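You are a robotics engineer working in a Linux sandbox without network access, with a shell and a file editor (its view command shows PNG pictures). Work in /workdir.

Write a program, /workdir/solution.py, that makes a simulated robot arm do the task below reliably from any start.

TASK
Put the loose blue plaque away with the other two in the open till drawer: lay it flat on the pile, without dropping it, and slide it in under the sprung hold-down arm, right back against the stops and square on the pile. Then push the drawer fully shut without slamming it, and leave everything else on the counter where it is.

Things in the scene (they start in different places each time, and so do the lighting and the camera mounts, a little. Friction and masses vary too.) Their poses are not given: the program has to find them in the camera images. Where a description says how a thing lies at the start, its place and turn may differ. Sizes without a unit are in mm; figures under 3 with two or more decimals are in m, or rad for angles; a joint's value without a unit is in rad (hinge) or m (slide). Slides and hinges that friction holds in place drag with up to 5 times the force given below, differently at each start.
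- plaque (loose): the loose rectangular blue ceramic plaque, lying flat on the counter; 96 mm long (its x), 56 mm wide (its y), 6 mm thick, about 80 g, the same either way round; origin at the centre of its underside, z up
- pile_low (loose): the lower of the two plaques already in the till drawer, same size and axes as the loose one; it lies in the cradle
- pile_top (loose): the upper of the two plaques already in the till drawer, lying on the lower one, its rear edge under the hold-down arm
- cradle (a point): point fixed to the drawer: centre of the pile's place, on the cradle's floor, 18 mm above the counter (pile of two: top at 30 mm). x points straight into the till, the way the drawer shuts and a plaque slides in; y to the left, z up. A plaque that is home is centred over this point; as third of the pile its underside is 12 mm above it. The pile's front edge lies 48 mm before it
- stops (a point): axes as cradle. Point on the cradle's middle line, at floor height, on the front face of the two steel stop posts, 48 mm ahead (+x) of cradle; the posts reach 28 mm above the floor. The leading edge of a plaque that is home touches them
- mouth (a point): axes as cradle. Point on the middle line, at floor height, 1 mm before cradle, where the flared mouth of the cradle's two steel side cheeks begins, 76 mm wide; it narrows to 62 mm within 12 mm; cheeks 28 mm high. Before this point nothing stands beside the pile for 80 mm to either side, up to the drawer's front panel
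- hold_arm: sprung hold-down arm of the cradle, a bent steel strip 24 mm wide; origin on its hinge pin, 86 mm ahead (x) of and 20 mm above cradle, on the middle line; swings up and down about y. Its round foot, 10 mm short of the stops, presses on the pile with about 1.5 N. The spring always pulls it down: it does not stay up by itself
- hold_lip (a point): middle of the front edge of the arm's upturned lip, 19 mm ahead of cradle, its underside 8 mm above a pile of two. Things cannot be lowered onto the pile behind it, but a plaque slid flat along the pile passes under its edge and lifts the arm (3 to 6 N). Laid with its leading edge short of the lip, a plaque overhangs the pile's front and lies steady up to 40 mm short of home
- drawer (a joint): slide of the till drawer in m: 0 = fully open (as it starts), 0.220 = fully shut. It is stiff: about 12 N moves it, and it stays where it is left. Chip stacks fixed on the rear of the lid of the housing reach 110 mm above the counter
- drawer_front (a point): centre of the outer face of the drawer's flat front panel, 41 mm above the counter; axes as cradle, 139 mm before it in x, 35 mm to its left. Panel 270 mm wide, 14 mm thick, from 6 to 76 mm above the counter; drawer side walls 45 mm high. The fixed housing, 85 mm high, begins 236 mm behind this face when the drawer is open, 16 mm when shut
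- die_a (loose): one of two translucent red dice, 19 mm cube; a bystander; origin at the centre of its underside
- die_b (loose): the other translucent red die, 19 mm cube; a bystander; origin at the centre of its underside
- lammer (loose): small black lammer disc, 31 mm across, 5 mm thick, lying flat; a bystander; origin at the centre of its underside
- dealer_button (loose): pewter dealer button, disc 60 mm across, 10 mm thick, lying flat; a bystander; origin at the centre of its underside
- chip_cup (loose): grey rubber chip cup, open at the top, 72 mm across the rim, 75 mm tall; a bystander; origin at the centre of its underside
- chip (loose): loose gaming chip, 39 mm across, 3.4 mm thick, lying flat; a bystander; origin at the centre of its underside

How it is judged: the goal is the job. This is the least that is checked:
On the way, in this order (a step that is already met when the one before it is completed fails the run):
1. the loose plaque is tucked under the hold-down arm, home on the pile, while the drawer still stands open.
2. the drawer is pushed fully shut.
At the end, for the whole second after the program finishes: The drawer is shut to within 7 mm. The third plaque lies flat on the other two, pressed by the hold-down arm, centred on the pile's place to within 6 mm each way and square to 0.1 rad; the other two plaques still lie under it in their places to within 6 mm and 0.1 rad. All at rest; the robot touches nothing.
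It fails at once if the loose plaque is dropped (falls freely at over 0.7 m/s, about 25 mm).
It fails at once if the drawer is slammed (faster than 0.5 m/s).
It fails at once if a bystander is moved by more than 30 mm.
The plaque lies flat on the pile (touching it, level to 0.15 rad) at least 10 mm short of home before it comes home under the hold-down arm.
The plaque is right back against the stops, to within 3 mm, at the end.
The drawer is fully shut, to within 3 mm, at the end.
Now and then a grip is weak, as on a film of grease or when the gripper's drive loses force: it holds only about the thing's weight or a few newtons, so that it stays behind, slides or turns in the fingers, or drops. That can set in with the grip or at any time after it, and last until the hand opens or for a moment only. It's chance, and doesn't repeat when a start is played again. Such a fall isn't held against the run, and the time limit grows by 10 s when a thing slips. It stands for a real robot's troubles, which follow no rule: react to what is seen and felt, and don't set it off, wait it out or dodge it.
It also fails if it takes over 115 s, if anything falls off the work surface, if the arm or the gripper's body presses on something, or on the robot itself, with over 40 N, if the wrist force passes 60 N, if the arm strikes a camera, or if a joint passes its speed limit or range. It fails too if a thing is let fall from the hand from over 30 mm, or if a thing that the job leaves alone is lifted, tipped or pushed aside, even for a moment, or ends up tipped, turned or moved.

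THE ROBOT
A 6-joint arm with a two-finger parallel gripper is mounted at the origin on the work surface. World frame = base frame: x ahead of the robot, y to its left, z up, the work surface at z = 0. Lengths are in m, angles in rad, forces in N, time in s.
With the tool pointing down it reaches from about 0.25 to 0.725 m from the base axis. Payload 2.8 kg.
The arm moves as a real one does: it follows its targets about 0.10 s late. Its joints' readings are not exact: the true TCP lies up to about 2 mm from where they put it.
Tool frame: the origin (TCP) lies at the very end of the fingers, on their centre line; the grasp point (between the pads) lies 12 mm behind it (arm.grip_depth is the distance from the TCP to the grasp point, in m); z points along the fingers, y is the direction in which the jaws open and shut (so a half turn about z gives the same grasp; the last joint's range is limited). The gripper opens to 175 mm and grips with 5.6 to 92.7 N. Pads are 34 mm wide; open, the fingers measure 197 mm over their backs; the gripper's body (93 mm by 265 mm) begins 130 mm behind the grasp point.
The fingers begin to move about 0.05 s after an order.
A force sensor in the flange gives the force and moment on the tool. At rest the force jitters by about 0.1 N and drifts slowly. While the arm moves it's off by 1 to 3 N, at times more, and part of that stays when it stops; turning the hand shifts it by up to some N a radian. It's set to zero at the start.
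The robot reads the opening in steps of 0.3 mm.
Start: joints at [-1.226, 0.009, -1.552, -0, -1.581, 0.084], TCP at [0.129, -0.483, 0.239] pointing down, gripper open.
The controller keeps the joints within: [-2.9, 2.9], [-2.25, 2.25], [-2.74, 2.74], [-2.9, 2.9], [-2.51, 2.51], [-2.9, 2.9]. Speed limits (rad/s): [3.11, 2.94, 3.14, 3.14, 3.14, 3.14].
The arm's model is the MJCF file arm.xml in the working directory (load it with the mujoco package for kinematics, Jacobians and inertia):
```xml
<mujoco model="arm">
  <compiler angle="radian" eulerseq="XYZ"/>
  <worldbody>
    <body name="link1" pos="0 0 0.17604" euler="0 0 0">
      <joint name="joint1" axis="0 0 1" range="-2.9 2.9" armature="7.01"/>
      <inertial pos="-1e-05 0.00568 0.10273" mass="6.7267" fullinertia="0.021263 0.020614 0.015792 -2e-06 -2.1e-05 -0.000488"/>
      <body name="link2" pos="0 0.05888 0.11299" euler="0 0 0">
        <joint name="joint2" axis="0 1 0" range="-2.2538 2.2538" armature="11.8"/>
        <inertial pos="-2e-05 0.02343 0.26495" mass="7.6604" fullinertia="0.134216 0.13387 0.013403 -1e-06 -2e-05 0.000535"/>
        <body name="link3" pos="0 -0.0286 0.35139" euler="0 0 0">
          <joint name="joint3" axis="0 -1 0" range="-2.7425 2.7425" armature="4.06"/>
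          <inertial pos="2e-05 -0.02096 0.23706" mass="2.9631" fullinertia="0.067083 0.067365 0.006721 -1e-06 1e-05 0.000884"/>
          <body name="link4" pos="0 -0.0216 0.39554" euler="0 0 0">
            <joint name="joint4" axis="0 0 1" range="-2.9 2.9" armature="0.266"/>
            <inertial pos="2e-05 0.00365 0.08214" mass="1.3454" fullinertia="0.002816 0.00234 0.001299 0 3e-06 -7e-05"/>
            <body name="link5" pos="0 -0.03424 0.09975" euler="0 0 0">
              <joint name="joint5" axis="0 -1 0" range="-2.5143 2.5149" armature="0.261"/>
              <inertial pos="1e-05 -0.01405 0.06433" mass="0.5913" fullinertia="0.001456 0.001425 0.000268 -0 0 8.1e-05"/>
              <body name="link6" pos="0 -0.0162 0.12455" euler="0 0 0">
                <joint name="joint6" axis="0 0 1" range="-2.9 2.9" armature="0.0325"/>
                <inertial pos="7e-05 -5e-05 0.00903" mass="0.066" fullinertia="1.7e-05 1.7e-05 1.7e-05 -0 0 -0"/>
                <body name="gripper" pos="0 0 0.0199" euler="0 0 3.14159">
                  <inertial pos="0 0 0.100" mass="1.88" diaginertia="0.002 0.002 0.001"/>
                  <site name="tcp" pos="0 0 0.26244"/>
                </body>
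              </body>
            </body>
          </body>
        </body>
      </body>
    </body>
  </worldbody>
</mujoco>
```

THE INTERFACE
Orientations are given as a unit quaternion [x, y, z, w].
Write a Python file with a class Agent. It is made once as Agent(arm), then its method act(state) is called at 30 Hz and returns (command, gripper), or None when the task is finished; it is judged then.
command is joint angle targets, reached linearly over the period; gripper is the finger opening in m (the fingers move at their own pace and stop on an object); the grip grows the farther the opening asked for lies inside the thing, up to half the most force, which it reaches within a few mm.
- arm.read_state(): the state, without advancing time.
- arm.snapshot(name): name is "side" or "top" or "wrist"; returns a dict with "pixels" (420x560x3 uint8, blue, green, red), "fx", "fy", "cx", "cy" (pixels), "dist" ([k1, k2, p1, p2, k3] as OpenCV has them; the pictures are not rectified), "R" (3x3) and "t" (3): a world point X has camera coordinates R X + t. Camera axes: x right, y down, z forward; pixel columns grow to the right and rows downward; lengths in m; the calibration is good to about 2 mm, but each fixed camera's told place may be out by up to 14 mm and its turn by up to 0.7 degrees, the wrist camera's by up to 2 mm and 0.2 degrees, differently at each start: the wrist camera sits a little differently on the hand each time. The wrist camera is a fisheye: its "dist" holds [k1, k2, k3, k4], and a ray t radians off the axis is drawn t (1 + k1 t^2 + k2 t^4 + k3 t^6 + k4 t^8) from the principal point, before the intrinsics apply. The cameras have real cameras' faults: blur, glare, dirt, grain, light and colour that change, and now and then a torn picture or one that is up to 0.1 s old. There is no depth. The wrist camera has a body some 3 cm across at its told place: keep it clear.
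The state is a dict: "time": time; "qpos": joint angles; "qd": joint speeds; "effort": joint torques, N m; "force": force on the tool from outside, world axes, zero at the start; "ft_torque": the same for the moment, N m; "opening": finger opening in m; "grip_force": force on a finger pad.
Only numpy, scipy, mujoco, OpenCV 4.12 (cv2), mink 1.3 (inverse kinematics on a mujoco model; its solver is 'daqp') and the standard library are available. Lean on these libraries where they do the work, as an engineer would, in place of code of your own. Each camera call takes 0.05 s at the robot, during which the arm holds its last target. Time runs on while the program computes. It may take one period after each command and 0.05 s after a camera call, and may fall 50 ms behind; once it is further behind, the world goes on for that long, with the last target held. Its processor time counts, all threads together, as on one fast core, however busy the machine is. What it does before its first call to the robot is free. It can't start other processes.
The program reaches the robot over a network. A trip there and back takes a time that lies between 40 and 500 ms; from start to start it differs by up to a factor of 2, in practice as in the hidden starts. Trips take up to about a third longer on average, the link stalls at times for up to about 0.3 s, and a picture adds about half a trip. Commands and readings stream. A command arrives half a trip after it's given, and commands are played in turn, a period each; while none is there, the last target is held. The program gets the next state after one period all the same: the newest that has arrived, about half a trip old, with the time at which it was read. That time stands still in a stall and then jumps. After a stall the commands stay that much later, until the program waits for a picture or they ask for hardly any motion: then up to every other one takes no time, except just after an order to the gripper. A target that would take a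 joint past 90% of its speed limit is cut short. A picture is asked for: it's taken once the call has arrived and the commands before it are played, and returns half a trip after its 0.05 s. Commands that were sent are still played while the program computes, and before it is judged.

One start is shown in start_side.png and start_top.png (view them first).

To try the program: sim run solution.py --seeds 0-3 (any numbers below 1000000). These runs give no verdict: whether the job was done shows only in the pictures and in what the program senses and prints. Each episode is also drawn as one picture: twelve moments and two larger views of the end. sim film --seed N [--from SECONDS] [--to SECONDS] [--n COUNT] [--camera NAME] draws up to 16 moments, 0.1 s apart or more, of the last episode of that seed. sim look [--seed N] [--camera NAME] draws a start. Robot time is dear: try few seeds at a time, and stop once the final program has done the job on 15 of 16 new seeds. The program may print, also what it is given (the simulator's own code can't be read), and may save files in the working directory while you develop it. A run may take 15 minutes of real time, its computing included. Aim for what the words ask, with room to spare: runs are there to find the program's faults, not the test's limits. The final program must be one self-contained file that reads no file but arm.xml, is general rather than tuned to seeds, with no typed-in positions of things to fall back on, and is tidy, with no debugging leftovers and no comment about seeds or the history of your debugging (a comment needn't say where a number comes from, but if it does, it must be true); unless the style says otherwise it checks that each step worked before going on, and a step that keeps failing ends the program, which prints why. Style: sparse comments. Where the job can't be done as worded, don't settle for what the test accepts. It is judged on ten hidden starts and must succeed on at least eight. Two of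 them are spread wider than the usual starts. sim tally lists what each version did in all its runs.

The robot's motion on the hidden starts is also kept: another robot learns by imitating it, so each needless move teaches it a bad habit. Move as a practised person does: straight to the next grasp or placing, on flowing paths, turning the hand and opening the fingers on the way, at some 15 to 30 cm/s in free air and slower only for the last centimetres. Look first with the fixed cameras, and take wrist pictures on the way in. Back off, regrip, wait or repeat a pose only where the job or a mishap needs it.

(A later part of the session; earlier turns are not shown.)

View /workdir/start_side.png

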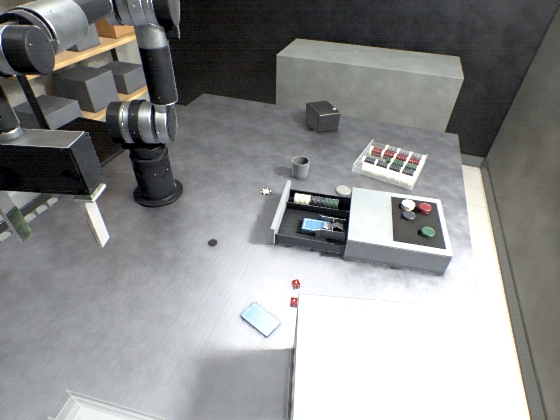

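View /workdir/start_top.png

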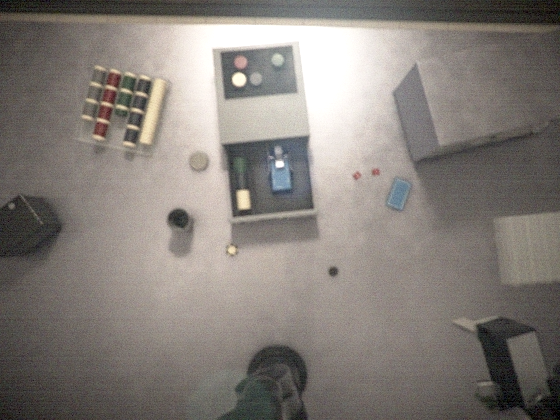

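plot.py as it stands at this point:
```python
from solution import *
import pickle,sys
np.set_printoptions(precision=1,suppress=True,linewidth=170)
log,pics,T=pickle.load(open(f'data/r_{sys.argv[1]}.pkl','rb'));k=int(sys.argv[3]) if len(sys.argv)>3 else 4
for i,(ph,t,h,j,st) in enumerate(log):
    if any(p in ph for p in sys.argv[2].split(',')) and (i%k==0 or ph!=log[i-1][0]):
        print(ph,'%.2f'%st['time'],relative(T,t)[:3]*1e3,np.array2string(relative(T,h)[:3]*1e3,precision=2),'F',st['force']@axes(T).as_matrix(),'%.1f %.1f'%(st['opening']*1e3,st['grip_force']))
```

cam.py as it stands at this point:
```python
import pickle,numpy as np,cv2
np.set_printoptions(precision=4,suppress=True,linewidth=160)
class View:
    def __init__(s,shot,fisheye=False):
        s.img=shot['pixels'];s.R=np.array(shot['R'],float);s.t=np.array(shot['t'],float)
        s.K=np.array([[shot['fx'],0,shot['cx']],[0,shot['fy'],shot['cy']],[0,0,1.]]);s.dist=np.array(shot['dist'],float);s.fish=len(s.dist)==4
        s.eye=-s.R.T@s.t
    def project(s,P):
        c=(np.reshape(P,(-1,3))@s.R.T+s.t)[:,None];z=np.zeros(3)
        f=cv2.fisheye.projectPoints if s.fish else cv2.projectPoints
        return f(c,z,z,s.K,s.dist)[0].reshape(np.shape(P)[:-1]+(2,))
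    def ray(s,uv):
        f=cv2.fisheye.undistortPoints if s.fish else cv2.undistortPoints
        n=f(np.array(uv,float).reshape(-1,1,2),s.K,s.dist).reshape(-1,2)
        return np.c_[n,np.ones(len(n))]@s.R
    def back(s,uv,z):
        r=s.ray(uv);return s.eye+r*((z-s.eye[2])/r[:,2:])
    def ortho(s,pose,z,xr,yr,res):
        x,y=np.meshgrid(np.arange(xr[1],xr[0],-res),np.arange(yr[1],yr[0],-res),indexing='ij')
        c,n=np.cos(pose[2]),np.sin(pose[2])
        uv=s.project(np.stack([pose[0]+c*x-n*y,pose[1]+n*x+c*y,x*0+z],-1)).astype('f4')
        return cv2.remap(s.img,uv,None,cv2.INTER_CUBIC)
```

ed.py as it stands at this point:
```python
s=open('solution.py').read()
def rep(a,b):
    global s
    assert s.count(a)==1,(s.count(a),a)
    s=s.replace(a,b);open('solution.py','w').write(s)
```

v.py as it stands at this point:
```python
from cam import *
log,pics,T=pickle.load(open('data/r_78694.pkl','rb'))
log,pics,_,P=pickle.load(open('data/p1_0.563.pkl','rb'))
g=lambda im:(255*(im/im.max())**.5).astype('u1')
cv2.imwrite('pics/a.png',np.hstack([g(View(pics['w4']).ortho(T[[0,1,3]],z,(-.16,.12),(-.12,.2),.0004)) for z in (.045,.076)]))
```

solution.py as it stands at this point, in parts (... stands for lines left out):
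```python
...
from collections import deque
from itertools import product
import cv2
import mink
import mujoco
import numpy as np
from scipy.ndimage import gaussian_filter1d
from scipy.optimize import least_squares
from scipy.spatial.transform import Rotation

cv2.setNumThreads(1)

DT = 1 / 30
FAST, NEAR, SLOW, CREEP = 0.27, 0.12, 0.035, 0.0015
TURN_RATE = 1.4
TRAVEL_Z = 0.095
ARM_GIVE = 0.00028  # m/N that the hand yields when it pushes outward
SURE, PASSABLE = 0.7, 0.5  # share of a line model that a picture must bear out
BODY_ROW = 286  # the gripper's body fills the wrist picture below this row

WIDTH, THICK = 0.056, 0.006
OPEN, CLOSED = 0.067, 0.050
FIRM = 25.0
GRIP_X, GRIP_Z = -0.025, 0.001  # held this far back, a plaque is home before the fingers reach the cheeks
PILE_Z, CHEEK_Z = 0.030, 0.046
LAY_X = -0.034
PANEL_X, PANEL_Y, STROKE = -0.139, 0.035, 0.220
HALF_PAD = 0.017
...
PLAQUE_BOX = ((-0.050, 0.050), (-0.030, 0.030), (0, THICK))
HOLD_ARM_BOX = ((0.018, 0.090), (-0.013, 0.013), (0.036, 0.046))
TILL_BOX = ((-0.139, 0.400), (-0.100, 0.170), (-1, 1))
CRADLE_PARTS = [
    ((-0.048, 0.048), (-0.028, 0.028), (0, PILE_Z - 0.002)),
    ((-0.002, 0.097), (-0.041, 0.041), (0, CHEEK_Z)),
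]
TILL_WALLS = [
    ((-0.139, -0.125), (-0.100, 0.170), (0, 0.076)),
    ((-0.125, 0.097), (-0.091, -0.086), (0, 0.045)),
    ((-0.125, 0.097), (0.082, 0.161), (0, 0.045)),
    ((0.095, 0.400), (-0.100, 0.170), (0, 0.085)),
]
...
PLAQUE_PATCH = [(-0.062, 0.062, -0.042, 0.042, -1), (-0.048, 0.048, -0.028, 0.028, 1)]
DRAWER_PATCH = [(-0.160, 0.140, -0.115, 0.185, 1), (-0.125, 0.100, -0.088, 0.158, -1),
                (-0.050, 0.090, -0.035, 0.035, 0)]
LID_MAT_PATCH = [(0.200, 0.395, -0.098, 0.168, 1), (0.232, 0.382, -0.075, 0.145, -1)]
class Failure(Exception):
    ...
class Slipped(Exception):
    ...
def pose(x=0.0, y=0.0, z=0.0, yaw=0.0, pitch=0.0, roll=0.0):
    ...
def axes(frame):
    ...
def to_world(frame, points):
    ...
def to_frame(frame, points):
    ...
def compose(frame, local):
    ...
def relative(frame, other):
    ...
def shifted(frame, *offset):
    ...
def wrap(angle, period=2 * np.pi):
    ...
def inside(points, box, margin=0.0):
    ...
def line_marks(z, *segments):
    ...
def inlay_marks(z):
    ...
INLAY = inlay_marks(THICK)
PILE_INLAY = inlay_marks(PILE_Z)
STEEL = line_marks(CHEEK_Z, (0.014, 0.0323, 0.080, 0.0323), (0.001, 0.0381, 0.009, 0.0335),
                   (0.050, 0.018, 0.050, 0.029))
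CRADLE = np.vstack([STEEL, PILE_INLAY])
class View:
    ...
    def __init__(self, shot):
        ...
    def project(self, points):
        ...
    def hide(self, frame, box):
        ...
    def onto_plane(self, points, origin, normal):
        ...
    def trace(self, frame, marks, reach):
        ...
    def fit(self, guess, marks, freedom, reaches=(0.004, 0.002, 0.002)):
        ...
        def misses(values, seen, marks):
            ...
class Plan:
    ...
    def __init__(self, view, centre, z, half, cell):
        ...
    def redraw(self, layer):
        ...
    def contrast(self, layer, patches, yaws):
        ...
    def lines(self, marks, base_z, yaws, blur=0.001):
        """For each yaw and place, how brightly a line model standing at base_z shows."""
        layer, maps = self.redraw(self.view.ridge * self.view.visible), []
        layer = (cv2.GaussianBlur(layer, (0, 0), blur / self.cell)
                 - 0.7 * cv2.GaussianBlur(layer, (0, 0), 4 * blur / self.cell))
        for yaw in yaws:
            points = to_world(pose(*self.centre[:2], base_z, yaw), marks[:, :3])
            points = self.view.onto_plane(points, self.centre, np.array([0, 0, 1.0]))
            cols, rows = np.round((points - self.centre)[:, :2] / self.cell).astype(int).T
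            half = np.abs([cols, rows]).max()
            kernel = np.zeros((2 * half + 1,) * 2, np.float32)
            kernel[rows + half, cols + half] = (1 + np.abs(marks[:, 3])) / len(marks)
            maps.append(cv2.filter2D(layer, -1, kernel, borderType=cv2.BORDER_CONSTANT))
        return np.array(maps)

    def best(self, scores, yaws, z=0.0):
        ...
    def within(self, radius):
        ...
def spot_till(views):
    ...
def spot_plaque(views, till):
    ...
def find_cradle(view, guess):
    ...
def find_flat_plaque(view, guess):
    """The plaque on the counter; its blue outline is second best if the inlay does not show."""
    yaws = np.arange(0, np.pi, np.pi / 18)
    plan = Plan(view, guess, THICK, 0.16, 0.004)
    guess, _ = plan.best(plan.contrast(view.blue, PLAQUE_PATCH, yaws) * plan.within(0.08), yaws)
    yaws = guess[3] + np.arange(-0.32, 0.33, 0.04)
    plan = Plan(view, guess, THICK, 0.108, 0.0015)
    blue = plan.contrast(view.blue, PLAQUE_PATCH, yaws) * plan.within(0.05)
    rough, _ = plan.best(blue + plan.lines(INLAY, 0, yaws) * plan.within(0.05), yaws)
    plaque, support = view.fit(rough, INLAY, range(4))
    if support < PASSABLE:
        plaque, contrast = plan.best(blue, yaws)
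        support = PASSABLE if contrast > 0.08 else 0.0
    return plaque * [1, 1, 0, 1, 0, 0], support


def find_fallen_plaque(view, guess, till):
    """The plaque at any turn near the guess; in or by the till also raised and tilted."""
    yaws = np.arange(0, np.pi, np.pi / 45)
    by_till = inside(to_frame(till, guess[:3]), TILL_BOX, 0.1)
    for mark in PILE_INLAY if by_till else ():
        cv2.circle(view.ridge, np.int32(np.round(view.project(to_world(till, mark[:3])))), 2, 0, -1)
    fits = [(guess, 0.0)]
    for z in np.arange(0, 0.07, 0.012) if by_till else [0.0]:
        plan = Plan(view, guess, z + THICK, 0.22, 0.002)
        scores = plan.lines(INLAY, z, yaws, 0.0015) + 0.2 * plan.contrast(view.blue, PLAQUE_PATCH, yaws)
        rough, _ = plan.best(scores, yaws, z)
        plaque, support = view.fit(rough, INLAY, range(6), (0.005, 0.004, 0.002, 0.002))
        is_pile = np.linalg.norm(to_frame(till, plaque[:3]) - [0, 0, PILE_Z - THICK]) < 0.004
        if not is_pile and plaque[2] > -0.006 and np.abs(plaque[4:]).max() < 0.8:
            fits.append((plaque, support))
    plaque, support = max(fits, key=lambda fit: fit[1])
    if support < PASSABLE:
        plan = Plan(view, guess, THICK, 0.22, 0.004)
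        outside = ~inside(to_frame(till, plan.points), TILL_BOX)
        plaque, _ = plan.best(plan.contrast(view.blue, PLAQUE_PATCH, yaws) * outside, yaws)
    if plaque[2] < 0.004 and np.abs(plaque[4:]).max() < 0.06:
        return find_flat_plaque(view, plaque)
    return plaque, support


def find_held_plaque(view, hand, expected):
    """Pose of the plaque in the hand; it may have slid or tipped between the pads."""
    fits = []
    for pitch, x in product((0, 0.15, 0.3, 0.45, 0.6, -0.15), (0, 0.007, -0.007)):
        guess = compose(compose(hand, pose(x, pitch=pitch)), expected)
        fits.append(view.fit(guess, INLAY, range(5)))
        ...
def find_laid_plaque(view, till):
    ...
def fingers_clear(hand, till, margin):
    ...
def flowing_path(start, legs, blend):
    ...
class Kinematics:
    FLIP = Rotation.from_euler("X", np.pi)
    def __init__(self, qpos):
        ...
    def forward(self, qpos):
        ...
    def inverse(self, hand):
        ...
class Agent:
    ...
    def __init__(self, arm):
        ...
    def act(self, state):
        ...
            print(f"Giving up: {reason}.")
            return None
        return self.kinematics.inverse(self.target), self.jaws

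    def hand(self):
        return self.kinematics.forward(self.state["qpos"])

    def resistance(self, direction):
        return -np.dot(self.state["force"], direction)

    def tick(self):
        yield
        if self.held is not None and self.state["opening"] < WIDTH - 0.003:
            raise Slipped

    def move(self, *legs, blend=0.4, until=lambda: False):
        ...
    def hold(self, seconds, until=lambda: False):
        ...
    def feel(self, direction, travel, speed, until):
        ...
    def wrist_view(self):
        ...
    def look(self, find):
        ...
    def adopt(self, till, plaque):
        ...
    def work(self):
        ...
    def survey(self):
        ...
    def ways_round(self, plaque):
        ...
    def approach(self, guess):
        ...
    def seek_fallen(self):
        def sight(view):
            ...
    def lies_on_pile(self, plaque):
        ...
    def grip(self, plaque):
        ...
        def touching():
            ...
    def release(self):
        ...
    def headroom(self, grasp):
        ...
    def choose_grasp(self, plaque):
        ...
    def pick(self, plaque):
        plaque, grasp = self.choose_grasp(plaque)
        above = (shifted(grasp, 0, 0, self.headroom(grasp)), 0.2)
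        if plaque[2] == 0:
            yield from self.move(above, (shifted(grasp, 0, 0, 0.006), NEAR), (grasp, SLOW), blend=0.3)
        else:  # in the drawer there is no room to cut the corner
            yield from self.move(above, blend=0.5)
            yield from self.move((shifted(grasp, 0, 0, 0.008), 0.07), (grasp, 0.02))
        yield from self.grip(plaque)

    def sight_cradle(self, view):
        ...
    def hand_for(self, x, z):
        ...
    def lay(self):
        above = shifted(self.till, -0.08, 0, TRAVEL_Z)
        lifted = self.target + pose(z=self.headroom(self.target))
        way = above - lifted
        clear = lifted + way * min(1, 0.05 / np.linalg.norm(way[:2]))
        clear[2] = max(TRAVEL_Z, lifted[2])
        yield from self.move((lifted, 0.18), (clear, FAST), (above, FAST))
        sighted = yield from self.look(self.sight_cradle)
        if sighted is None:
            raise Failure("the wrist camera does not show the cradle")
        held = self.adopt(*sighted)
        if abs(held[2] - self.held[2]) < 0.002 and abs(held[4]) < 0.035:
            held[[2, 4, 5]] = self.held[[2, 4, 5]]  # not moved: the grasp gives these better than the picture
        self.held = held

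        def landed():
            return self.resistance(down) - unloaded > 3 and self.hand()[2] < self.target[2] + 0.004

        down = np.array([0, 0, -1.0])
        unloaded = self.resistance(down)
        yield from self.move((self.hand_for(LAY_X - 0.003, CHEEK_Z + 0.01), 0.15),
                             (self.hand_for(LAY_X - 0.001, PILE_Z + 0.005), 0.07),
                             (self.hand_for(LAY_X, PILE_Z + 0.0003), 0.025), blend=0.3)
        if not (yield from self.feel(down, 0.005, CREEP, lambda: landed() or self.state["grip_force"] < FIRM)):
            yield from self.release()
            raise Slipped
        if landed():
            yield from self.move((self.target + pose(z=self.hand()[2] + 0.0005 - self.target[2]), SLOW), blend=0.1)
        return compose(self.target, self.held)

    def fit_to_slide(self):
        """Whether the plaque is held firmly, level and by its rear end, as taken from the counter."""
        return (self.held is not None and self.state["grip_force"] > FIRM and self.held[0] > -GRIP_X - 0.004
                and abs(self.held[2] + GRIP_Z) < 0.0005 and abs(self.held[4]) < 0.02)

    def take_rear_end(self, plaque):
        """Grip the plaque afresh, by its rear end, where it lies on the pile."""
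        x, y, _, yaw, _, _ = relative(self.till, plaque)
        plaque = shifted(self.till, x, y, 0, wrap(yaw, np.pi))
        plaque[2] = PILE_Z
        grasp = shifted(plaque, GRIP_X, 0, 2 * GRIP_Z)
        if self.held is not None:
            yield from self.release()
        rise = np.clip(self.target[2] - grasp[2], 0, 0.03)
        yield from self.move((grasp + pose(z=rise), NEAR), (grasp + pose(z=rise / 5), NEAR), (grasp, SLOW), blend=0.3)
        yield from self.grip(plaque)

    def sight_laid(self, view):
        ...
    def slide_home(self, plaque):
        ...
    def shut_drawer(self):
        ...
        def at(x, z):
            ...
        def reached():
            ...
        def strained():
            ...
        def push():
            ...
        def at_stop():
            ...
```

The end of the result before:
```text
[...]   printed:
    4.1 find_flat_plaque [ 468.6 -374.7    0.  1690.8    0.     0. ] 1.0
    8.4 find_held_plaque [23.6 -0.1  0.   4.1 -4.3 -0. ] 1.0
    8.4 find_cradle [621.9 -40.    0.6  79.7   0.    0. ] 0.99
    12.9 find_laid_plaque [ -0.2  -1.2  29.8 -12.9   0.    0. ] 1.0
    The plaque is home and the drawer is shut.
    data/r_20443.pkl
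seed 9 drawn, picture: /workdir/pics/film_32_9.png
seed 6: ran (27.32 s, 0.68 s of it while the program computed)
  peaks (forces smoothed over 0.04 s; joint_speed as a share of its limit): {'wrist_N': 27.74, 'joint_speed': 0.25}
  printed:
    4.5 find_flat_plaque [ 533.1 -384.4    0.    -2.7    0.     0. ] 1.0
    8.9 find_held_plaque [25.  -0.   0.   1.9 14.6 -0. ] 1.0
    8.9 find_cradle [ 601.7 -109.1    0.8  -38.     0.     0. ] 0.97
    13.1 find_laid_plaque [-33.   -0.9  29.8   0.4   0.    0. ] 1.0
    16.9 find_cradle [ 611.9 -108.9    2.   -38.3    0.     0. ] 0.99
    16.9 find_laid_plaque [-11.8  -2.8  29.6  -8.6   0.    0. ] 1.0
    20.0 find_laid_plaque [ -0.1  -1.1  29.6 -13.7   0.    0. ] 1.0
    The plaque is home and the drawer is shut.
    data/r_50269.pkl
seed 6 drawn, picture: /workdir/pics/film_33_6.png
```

```bash
cd /workdir; python plot.py 50269 slide 3 | sed -n 18,55p; cat > v.py <<'E'
from cam import *
o=[]
for n,ks in(('03894',[3,4,7]),('50269',[4,5,6])):
    log,pics,T=pickle.load(open(f'data/r_{n}.pkl','rb'))
    g=lambda im:(255*(im/im.max())**.6).astype('u1')
    o.append(np.hstack([cv2.resize(g(pics[k]['pixels'][20:300,210:410]),None,fx=2.7,fy=2.7,interpolation=cv2.INTER_CUBIC) for k in ks]))
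cv2.imwrite('pics/a.png',np.vstack(o))
E
python v.py
```

View /workdir/pics/a.png

```text
slide_home/look/hold 12.19 [-33.4  -0.6  35.9] [-35.43  -0.72  35.82] F [-4.4 -1.3 -0.2] 56.4 0.0
slide_home/look/hold 12.29 [-33.4  -0.6  35.9] [-34.    -0.72  36.02] F [-4.  -1.9  0.6] 56.4 0.0
slide_home/look 12.33 [-33.4  -0.6  35.9] [-33.44  -0.72  35.91] F [-4.1 -1.3  0.7] 56.4 0.0
slide_home/take_rear_end/move 13.18 [-33.5  -0.6  35.9] [-33.45  -0.72  35.91] F [-4.2 -1.7  1. ] 67.0 0.0
slide_home/take_rear_end/move 13.20 [-33.8  -0.6  35.9] [-33.45  -0.72  35.91] F [-4.2 -1.6  0.7] 67.0 0.0
slide_home/take_rear_end/move 13.31 [-38.7  -0.7  35.9] [-33.45  -0.71  35.91] F [-4.1 -1.8  1.2] 67.0 0.0
slide_home/take_rear_end/move 13.41 [-49.4  -0.8  35.9] [-33.45  -0.72  35.91] F [-4.2 -1.8  1. ] 67.0 0.0
slide_home/take_rear_end/move 13.50 [-60.8  -1.   35.5] [-33.45  -0.72  35.91] F [-4.3 -1.7  1. ] 67.0 0.0
slide_home/take_rear_end/move 13.61 [-67.5  -1.1  33.5] [-33.44  -0.72  35.91] F [-4.  -1.6  1.1] 67.0 0.0
slide_home/take_rear_end/move 13.70 [-68.7  -1.1  32.1] [-33.44  -0.71  35.91] F [-4.2 -1.6  0.7] 67.0 0.0
slide_home/take_rear_end/grip/hold 13.81 [-68.7  -1.1  32. ] [-33.88  -0.69  35.74] F [-2.9 -1.7  0.9] 67.0 0.0
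slide_home/take_rear_end/grip/hold 13.91 [-68.7  -1.1  32. ] [-40.55  -0.2   34.51] F [-2.8 -1.4 -0.3] 67.0 0.0
slide_home/take_rear_end/grip/hold 14.01 [-68.7  -1.1  32. ] [-51.79   0.64  34.32] F [-3.9 -1.1 -0.3] 67.0 0.0
slide_home/take_rear_end/grip/hold 14.11 [-68.7  -1.1  32. ] [-62.48   1.26  34.82] F [-5.5 -0.8  0.8] 67.0 0.0
slide_home/take_rear_end/grip/hold 14.21 [-68.7  -1.1  32. ] [-68.07   0.98  33.95] F [-4.5 -0.3  0.5] 67.0 0.0
slide_home/take_rear_end/grip/hold 14.30 [-68.7  -1.1  32. ] [-68.81   0.26  32.75] F [-4.1 -0.8  0.1] 67.0 0.0
slide_home/take_rear_end/grip/hold 14.40 [-68.7  -1.1  32. ] [-68.35  -0.42  32.74] F [-3.5 -0.6 -0. ] 57.0 0.7
slide_home/move 14.43 [-68.6  -1.1  32. ] [-68.32  -0.52  32.73] F [-4.1  0.5  0.7] 55.1 46.7
slide_home/move 14.50 [-67.8  -1.   32. ] [-68.29  -0.79  32.73] F [-3.8 -0.6  0.5] 54.8 46.3
slide_home/move 14.61 [-64.2  -0.9  32.1] [-68.24  -1.02  32.73] F [-4.1 -0.5  0.7] 54.8 46.3
slide_home/move 14.71 [-59.7  -0.8  32.2] [-68.2   -1.13  32.73] F [-3.8 -0.6  0.8] 54.8 46.3
slide_home/move 14.81 [-55.2  -0.6  32.3] [-68.2   -1.17  32.7 ] F [-3.8 -0.3  2.5] 54.8 46.3
slide_home/move 14.91 [-50.7  -0.5  32.4] [-68.2   -1.17  32.69] F [-4.   0.   3.3] 54.8 46.3
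slide_home/move 15.01 [-46.2  -0.4  32.4] [-68.2   -1.17  32.66] F [-3.9  0.   4.5] 54.8 46.3
slide_home/move 15.10 [-41.7  -0.2  32.5] [-68.19  -1.18  32.37] F [-12.4   1.6  21.6] 54.8 46.3
slide_home/move 15.20 [-38.4  -0.1  32.6] [-65.97  -1.39  32.44] F [-11.4  -0.1  19.1] 54.8 46.3
slide_home/move 15.31 [-36.7  -0.1  32.6] [-61.15  -1.77  32.47] F [-12.5  -1.5  21.2] 54.8 46.3
slide_home/move 15.41 [-35.2  -0.1  32.7] [-57.42  -2.07  32.48] F [-15.    0.7  23.6] 54.8 46.3
slide_home/move 15.51 [-34.   -0.1  32.7] [-53.27  -2.4   32.51] F [-15.3  -0.5  22.8] 54.8 46.3
slide_home/move 15.59 [-33.7  -0.1  32.7] [-49.67  -2.68  32.51] F [-15.6  -0.2  21.7] 54.8 46.3
slide_home/hold 15.68 [-33.7  -0.1  32.7] [-46.56  -2.76  32.5 ] F [-16.7   1.7  23.6] 54.8 46.3
slide_home/hold 15.71 [-33.7  -0.1  32.7] [-45.21  -2.74  32.51] F [-16.7   1.9  23. ] 54.8 46.3
slide_home/release/hold 15.80 [-33.7  -0.1  32.7] [-41.61  -2.72  32.5 ] F [-14.9   0.7  22.8] 54.8 46.3
slide_home/release/hold 15.91 [-33.7  -0.1  32.7] [-39.61  -2.71  32.51] F [-15.4   1.   21.8] 54.8 46.3
slide_home/look/hold 16.01 [-33.7  -0.1  32.7] [-38.38  -2.71  32.51] F [-15.9   0.5  21.4] 54.8 46.3
slide_home/look/hold 16.11 [-33.7  -0.1  32.7] [-37.15  -2.71  32.51] F [-16.2   1.5  22.3] 54.8 46.3
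slide_home/look 16.14 [-33.7  -0.1  32.7] [-33.94  -0.33  32.37] F [-16.1   1.1  22.2] 54.8 46.3
slide_home/take_rear_end/move 17.05 [-33.7  -0.2  32.7] [-33.77  -0.11  32.48] F [-3.9 -1.4  0.1] 67.0 0.0
```

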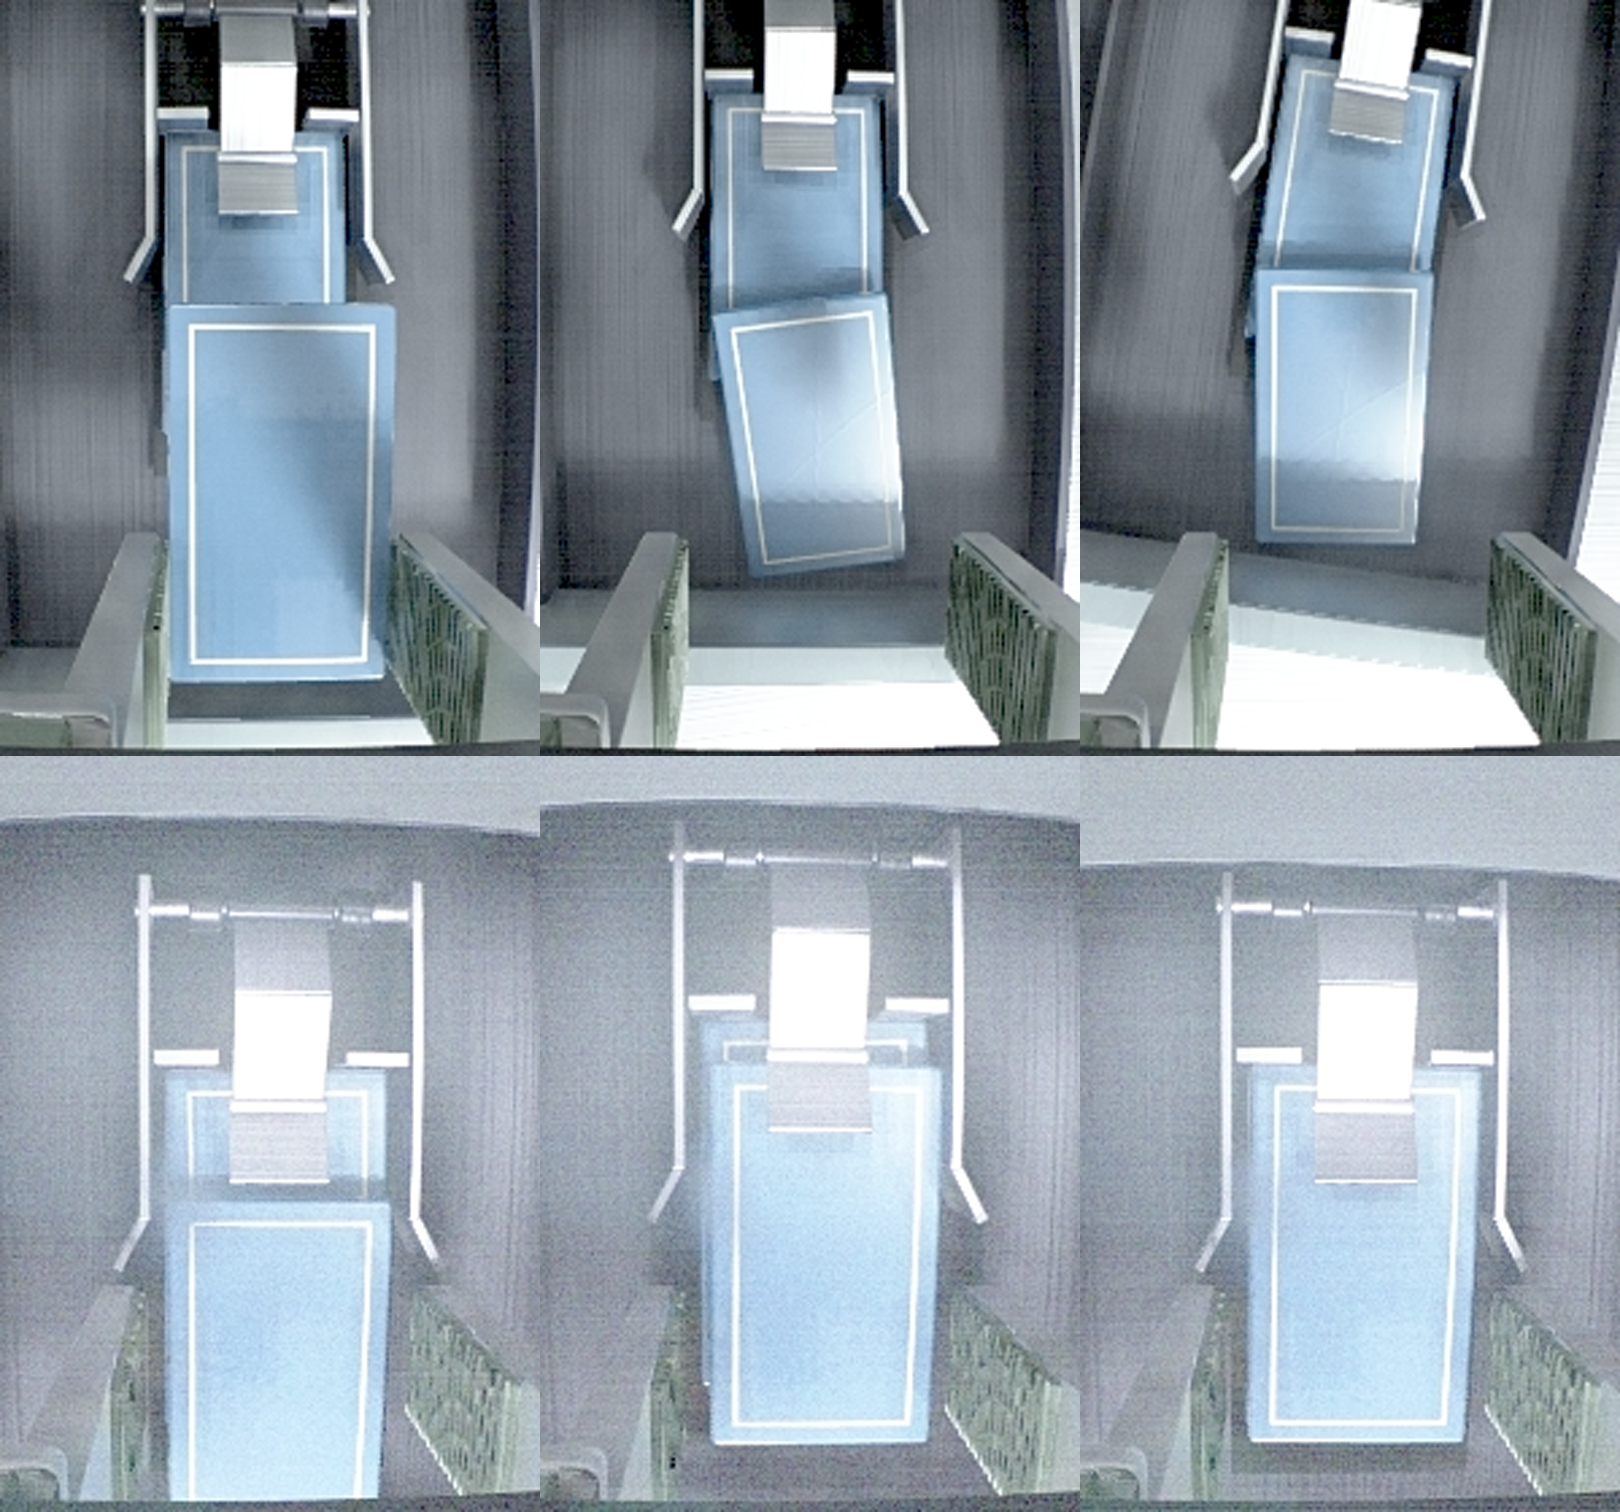

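```bash
cd /workdir; cat >> ed.py <<'E'
def between(a,b,new):
    i=s.index(a);j=s.index(b,i) if b else len(s)
    rep(s[i:j],new)
E
python - <<'E'
from ed import rep,between
between("            yield from self.move((self.target + pose(z=self.hand()[2]","    def fit_to_slide",'''            yield from self.ease_off()
        return compose(self.target, self.held)

    def ease_off(self):
        """Stop bearing down on the pile, or its friction would drag the drawer along."""
        yield from self.move((self.target + pose(z=self.hand()[2] + 0.0005 - self.target[2]), SLOW), blend=0.1)

''')
rep('''(grasp, SLOW), blend=0.3)
        yield from self.grip(plaque)

    def sight_laid''','''(grasp, SLOW), blend=0.3)
        yield from self.grip(plaque)
        yield from self.ease_off()

    def sight_laid''')
rep("GRIP_X, 0, 2 * GRIP_Z)","GRIP_X, 0, 1.5 * GRIP_Z)")
between("def find_fallen_plaque","    if support < PASSABLE:\n        plan = Plan",'''def find_fallen_plaque(view, guess, till):
    """The plaque at any turn near the guess; in or by the till also raised and tilted."""
    def refine(rough):
        plaque, support = view.fit(rough, INLAY, range(6), (0.005, 0.004, 0.002, 0.002))
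        is_pile = np.linalg.norm(to_frame(till, plaque[:3]) - [0, 0, PILE_Z - THICK]) < 0.004
        return plaque, support * (not is_pile and plaque[2] > -0.006 and np.abs(plaque[4:]).max() < 0.8)

    yaws = np.arange(0, np.pi, np.pi / 45)
    by_till = inside(to_frame(till, guess[:3]), TILL_BOX, 0.06)
    heights = np.arange(0, 0.07, 0.012) if by_till else [0.0]
    for pixel in view.project(to_world(till, PILE_INLAY[:, :3])):
        cv2.circle(view.ridge, np.int32(np.round(pixel)), 2, 0, -1)
    fits = []
    for z in heights:
        plan = Plan(view, guess, z + THICK, 0.2, 0.002)
        scores = plan.lines(INLAY, z, yaws, 0.0015) + 0.2 * plan.contrast(view.blue, PLAQUE_PATCH, yaws)
        fits.append(refine(plan.best(scores, yaws, z)[0]))
        if fits[-1][1] > 0.95:
            break
    else:  # depth is the least certain: try the best fit again at other heights on its line of sight
        plaque, _ = max(fits, key=lambda fit: fit[1])
        for z, tilt in product(heights, (1.0, 0.5)):
            centre = view.onto_plane(plaque[None, :3], z * UP, UP)[0]
            fits.append(refine(pose(*centre, plaque[3], *tilt * plaque[4:])))
    plaque, support = max(fits, key=lambda fit: fit[1])
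''')
rep("np.array([0, 0, 1.0]))","UP)")
rep("DT = 1 / 30\n","DT = 1 / 30\nUP = np.array([0, 0, 1.0])\n")
rep("        down = np.array([0, 0, -1.0])\n","")
import ed
rep(ed.s,ed.s.replace("resistance(down)","resistance(-UP)").replace("feel(down","feel(-UP"))
rep('''    def resistance(self, direction):
        return -np.dot(self.state["force"], direction)

''','')
rep(ed.s,ed.s.replace("self.resistance(-UP)",'self.state["force"][2]'))
E
cat > v.py <<'E'
from solution import *
import pickle,time
np.set_printoptions(precision=3,suppress=True,linewidth=170)
class Arm:
    def __init__(s,p):s.p=p
    def read_state(s):return s.p['state']
    def snapshot(s,n):return s.p
for n,ks in(('03894',[4,5,6,7]),('30696',[4]),('72636',[4]),('55098',[3]),('04224',[3]),('78699',[3])):
    log,pics,T=pickle.load(open(f'data/r_{n}.pkl','rb'))
    for k in ks:
        a=Agent(Arm(pics[k]));v=a.wrist_view();t=time.process_time();c,s=find_cradle(v,T)
        print(n,k,round(s,2),*find_fallen_plaque(v,shifted(a.hand(),.055)*[1,1,0,1,0,0],c if s else T),round(time.process_time()-t,2))
E
python v.py; cat solution.py dev_tail.py > dev.py; sim run dev.py --seeds 20-25 | grep -v spot_
```

```text
03894 4 0.99 [ 0.543 -0.127  0.023 -0.007 -0.25  -0.035] 0.775 1.62
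03894 5 0.99 [ 0.543 -0.127  0.023 -0.007 -0.249 -0.038] 0.7625 1.51
03894 6 0.99 [ 0.543 -0.127  0.023 -0.008 -0.248 -0.032] 0.7625 1.49
03894 7 0.99 [ 0.543 -0.128  0.023 -0.009 -0.244 -0.029] 0.8625 1.48
30696 4 1.0 [0.547 0.082 0.021 2.984 0.238 0.001] 0.971830985915493 0.25
72636 4 0.99 [ 0.509  0.021  0.015  3.062 -0.01   0.135] 1.0 0.43
55098 3 0.78 [ 0.494  0.226 -0.     0.643  0.     0.   ] 1.0 0.32
04224 3 0.0 [ 0.495  0.274  0.    -0.034  0.     0.   ] 1.0 0.32
78699 3 0.0 [ 0.412 -0.215 -0.     1.233  0.     0.   ] 1.0 0.33
seed 20: ran (18.91 s, 0.55 s of it while the program computed)
  peaks (forces smoothed over 0.04 s; joint_speed as a share of its limit): {'wrist_N': 22.57, 'joint_speed': 0.26}
  printed:
    3.2 find_flat_plaque [ 366.8 -457.7    0.  2672.5    0.     0. ] 1.0
    8.0 find_held_plaque [24.5  0.4 -0.9  3.3  3.6 -0. ] 0.99
    8.0 find_cradle [604.7  25.8   0.2   5.1   0.    0. ] 1.0
    12.0 find_laid_plaque [ 0.   0.1 30.5  0.6  0.   0. ] 1.0
    The plaque is home and the drawer is shut.
    data/r_33551.pkl
seed 21: ran (20.45 s, 0.56 s of it while the program computed)
  peaks (forces smoothed over 0.04 s; joint_speed as a share of its limit): {'wrist_N': 24.7, 'joint_speed': 0.28}
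  printed:
    4.3 find_flat_plaque [ 470.7 -467.5    0.  1282.3    0.     0. ] 1.0
    9.1 find_held_plaque [24.6  0.1  0.2 -4.4  5.4  0. ] 0.96
    9.1 find_cradle [ 623.4  -56.5   -0.1 -124.9    0.     0. ] 0.99
    13.5 find_laid_plaque [ 0.2 -1.  30.2  0.9  0.   0. ] 1.0
    The plaque is home and the drawer is shut.
    data/r_17253.pkl
seed 22: ran (21.7 s, 0.54 s of it while the program computed)
  peaks (forces smoothed over 0.04 s; joint_speed as a share of its limit): {'wrist_N': 26.92, 'joint_speed': 0.29}
  printed:
    5.8 find_flat_plaque [ 425.8  259.8   -0.  2750.3    0.     0. ] 1.0
    10.2 find_held_plaque [24.1  0.1 -2.9 -4.2  8.4 -0. ] 0.97
    10.2 find_cradle [614.1 -72.   -1.4  46.6   0.    0. ] 0.99
    14.6 find_laid_plaque [ 0.1 -0.9 30.4  3.4  0.   0. ] 1.0
    The plaque is home and the drawer is shut.
    data/r_01898.pkl
seed 23: ran (20.3 s, 0.53 s of it while the program computed)
  peaks (forces smoothed over 0.04 s; joint_speed as a share of its limit): {'wrist_N': 25.87, 'joint_speed': 0.27}
  printed:
    4.0 find_flat_plaque [ 435.4 -413.1    0.  2436.1    0.     0. ] 1.0
    8.8 find_held_plaque [24.1  0.2  0.3  3.1  5.5 -0. ] 1.0
    8.8 find_cradle [ 555.2  -33.1    1.2 -120.6    0.     0. ] 0.99
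    13.0 find_laid_plaque [-0.  -0.4 30.7 -2.8  0.   0. ] 1.0
    The plaque is home and the drawer is shut.
    data/r_75328.pkl
seed 24: ran (18.31 s, 0.51 s of it while the program computed)
  peaks (forces smoothed over 0.04 s; joint_speed as a share of its limit): {'wrist_N': 22.3, 'joint_speed': 0.25}
  printed:
    3.7 find_flat_plaque [ 525.8 -400.9   -0.  2281.7    0.     0. ] 1.0
    8.0 find_held_plaque [ 24.6   1.9  -1.5 -12.4   3.8  -0. ] 0.93
    8.0 find_cradle [620.5 -25.2  -0.9   0.8   0.    0. ] 0.99
    11.8 find_laid_plaque [ 0.  -0.5 30.9  1.7  0.   0. ] 1.0
    The plaque is home and the drawer is shut.
    data/r_42047.pkl
seed 25: ran (21.78 s, 0.57 s of it while the program computed)
  peaks (forces smoothed over 0.04 s; joint_speed as a share of its limit): {'wrist_N': 25.2, 'joint_speed': 0.26}
  printed:
    5.7 find_flat_plaque [372.3 360.6  -0.  984.3   0.    0. ] 1.0
    10.7 find_held_plaque [24.3  1.7 -2.  -7.7  0.2  0. ] 1.0
    10.7 find_cradle [ 612.8 -151.5   -0.1  -43.     0.     0. ] 1.0
    14.5 find_laid_plaque [-0.2  0.2 30.2  7.2  0.   0. ] 1.0
    The plaque is home and the drawer is shut.
    data/r_10495.pkl
seed 20 drawn, picture: /workdir/pics/film_39_20.png
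seed 21 drawn, picture: /workdir/pics/film_39_21.png
seed 22 drawn, picture: /workdir/pics/film_39_22.png
seed 23 drawn, picture: /workdir/pics/film_39_23.png
seed 24 drawn, picture: /workdir/pics/film_39_24.png
seed 25 drawn, picture: /workdir/pics/film_39_25.png
6 run
```

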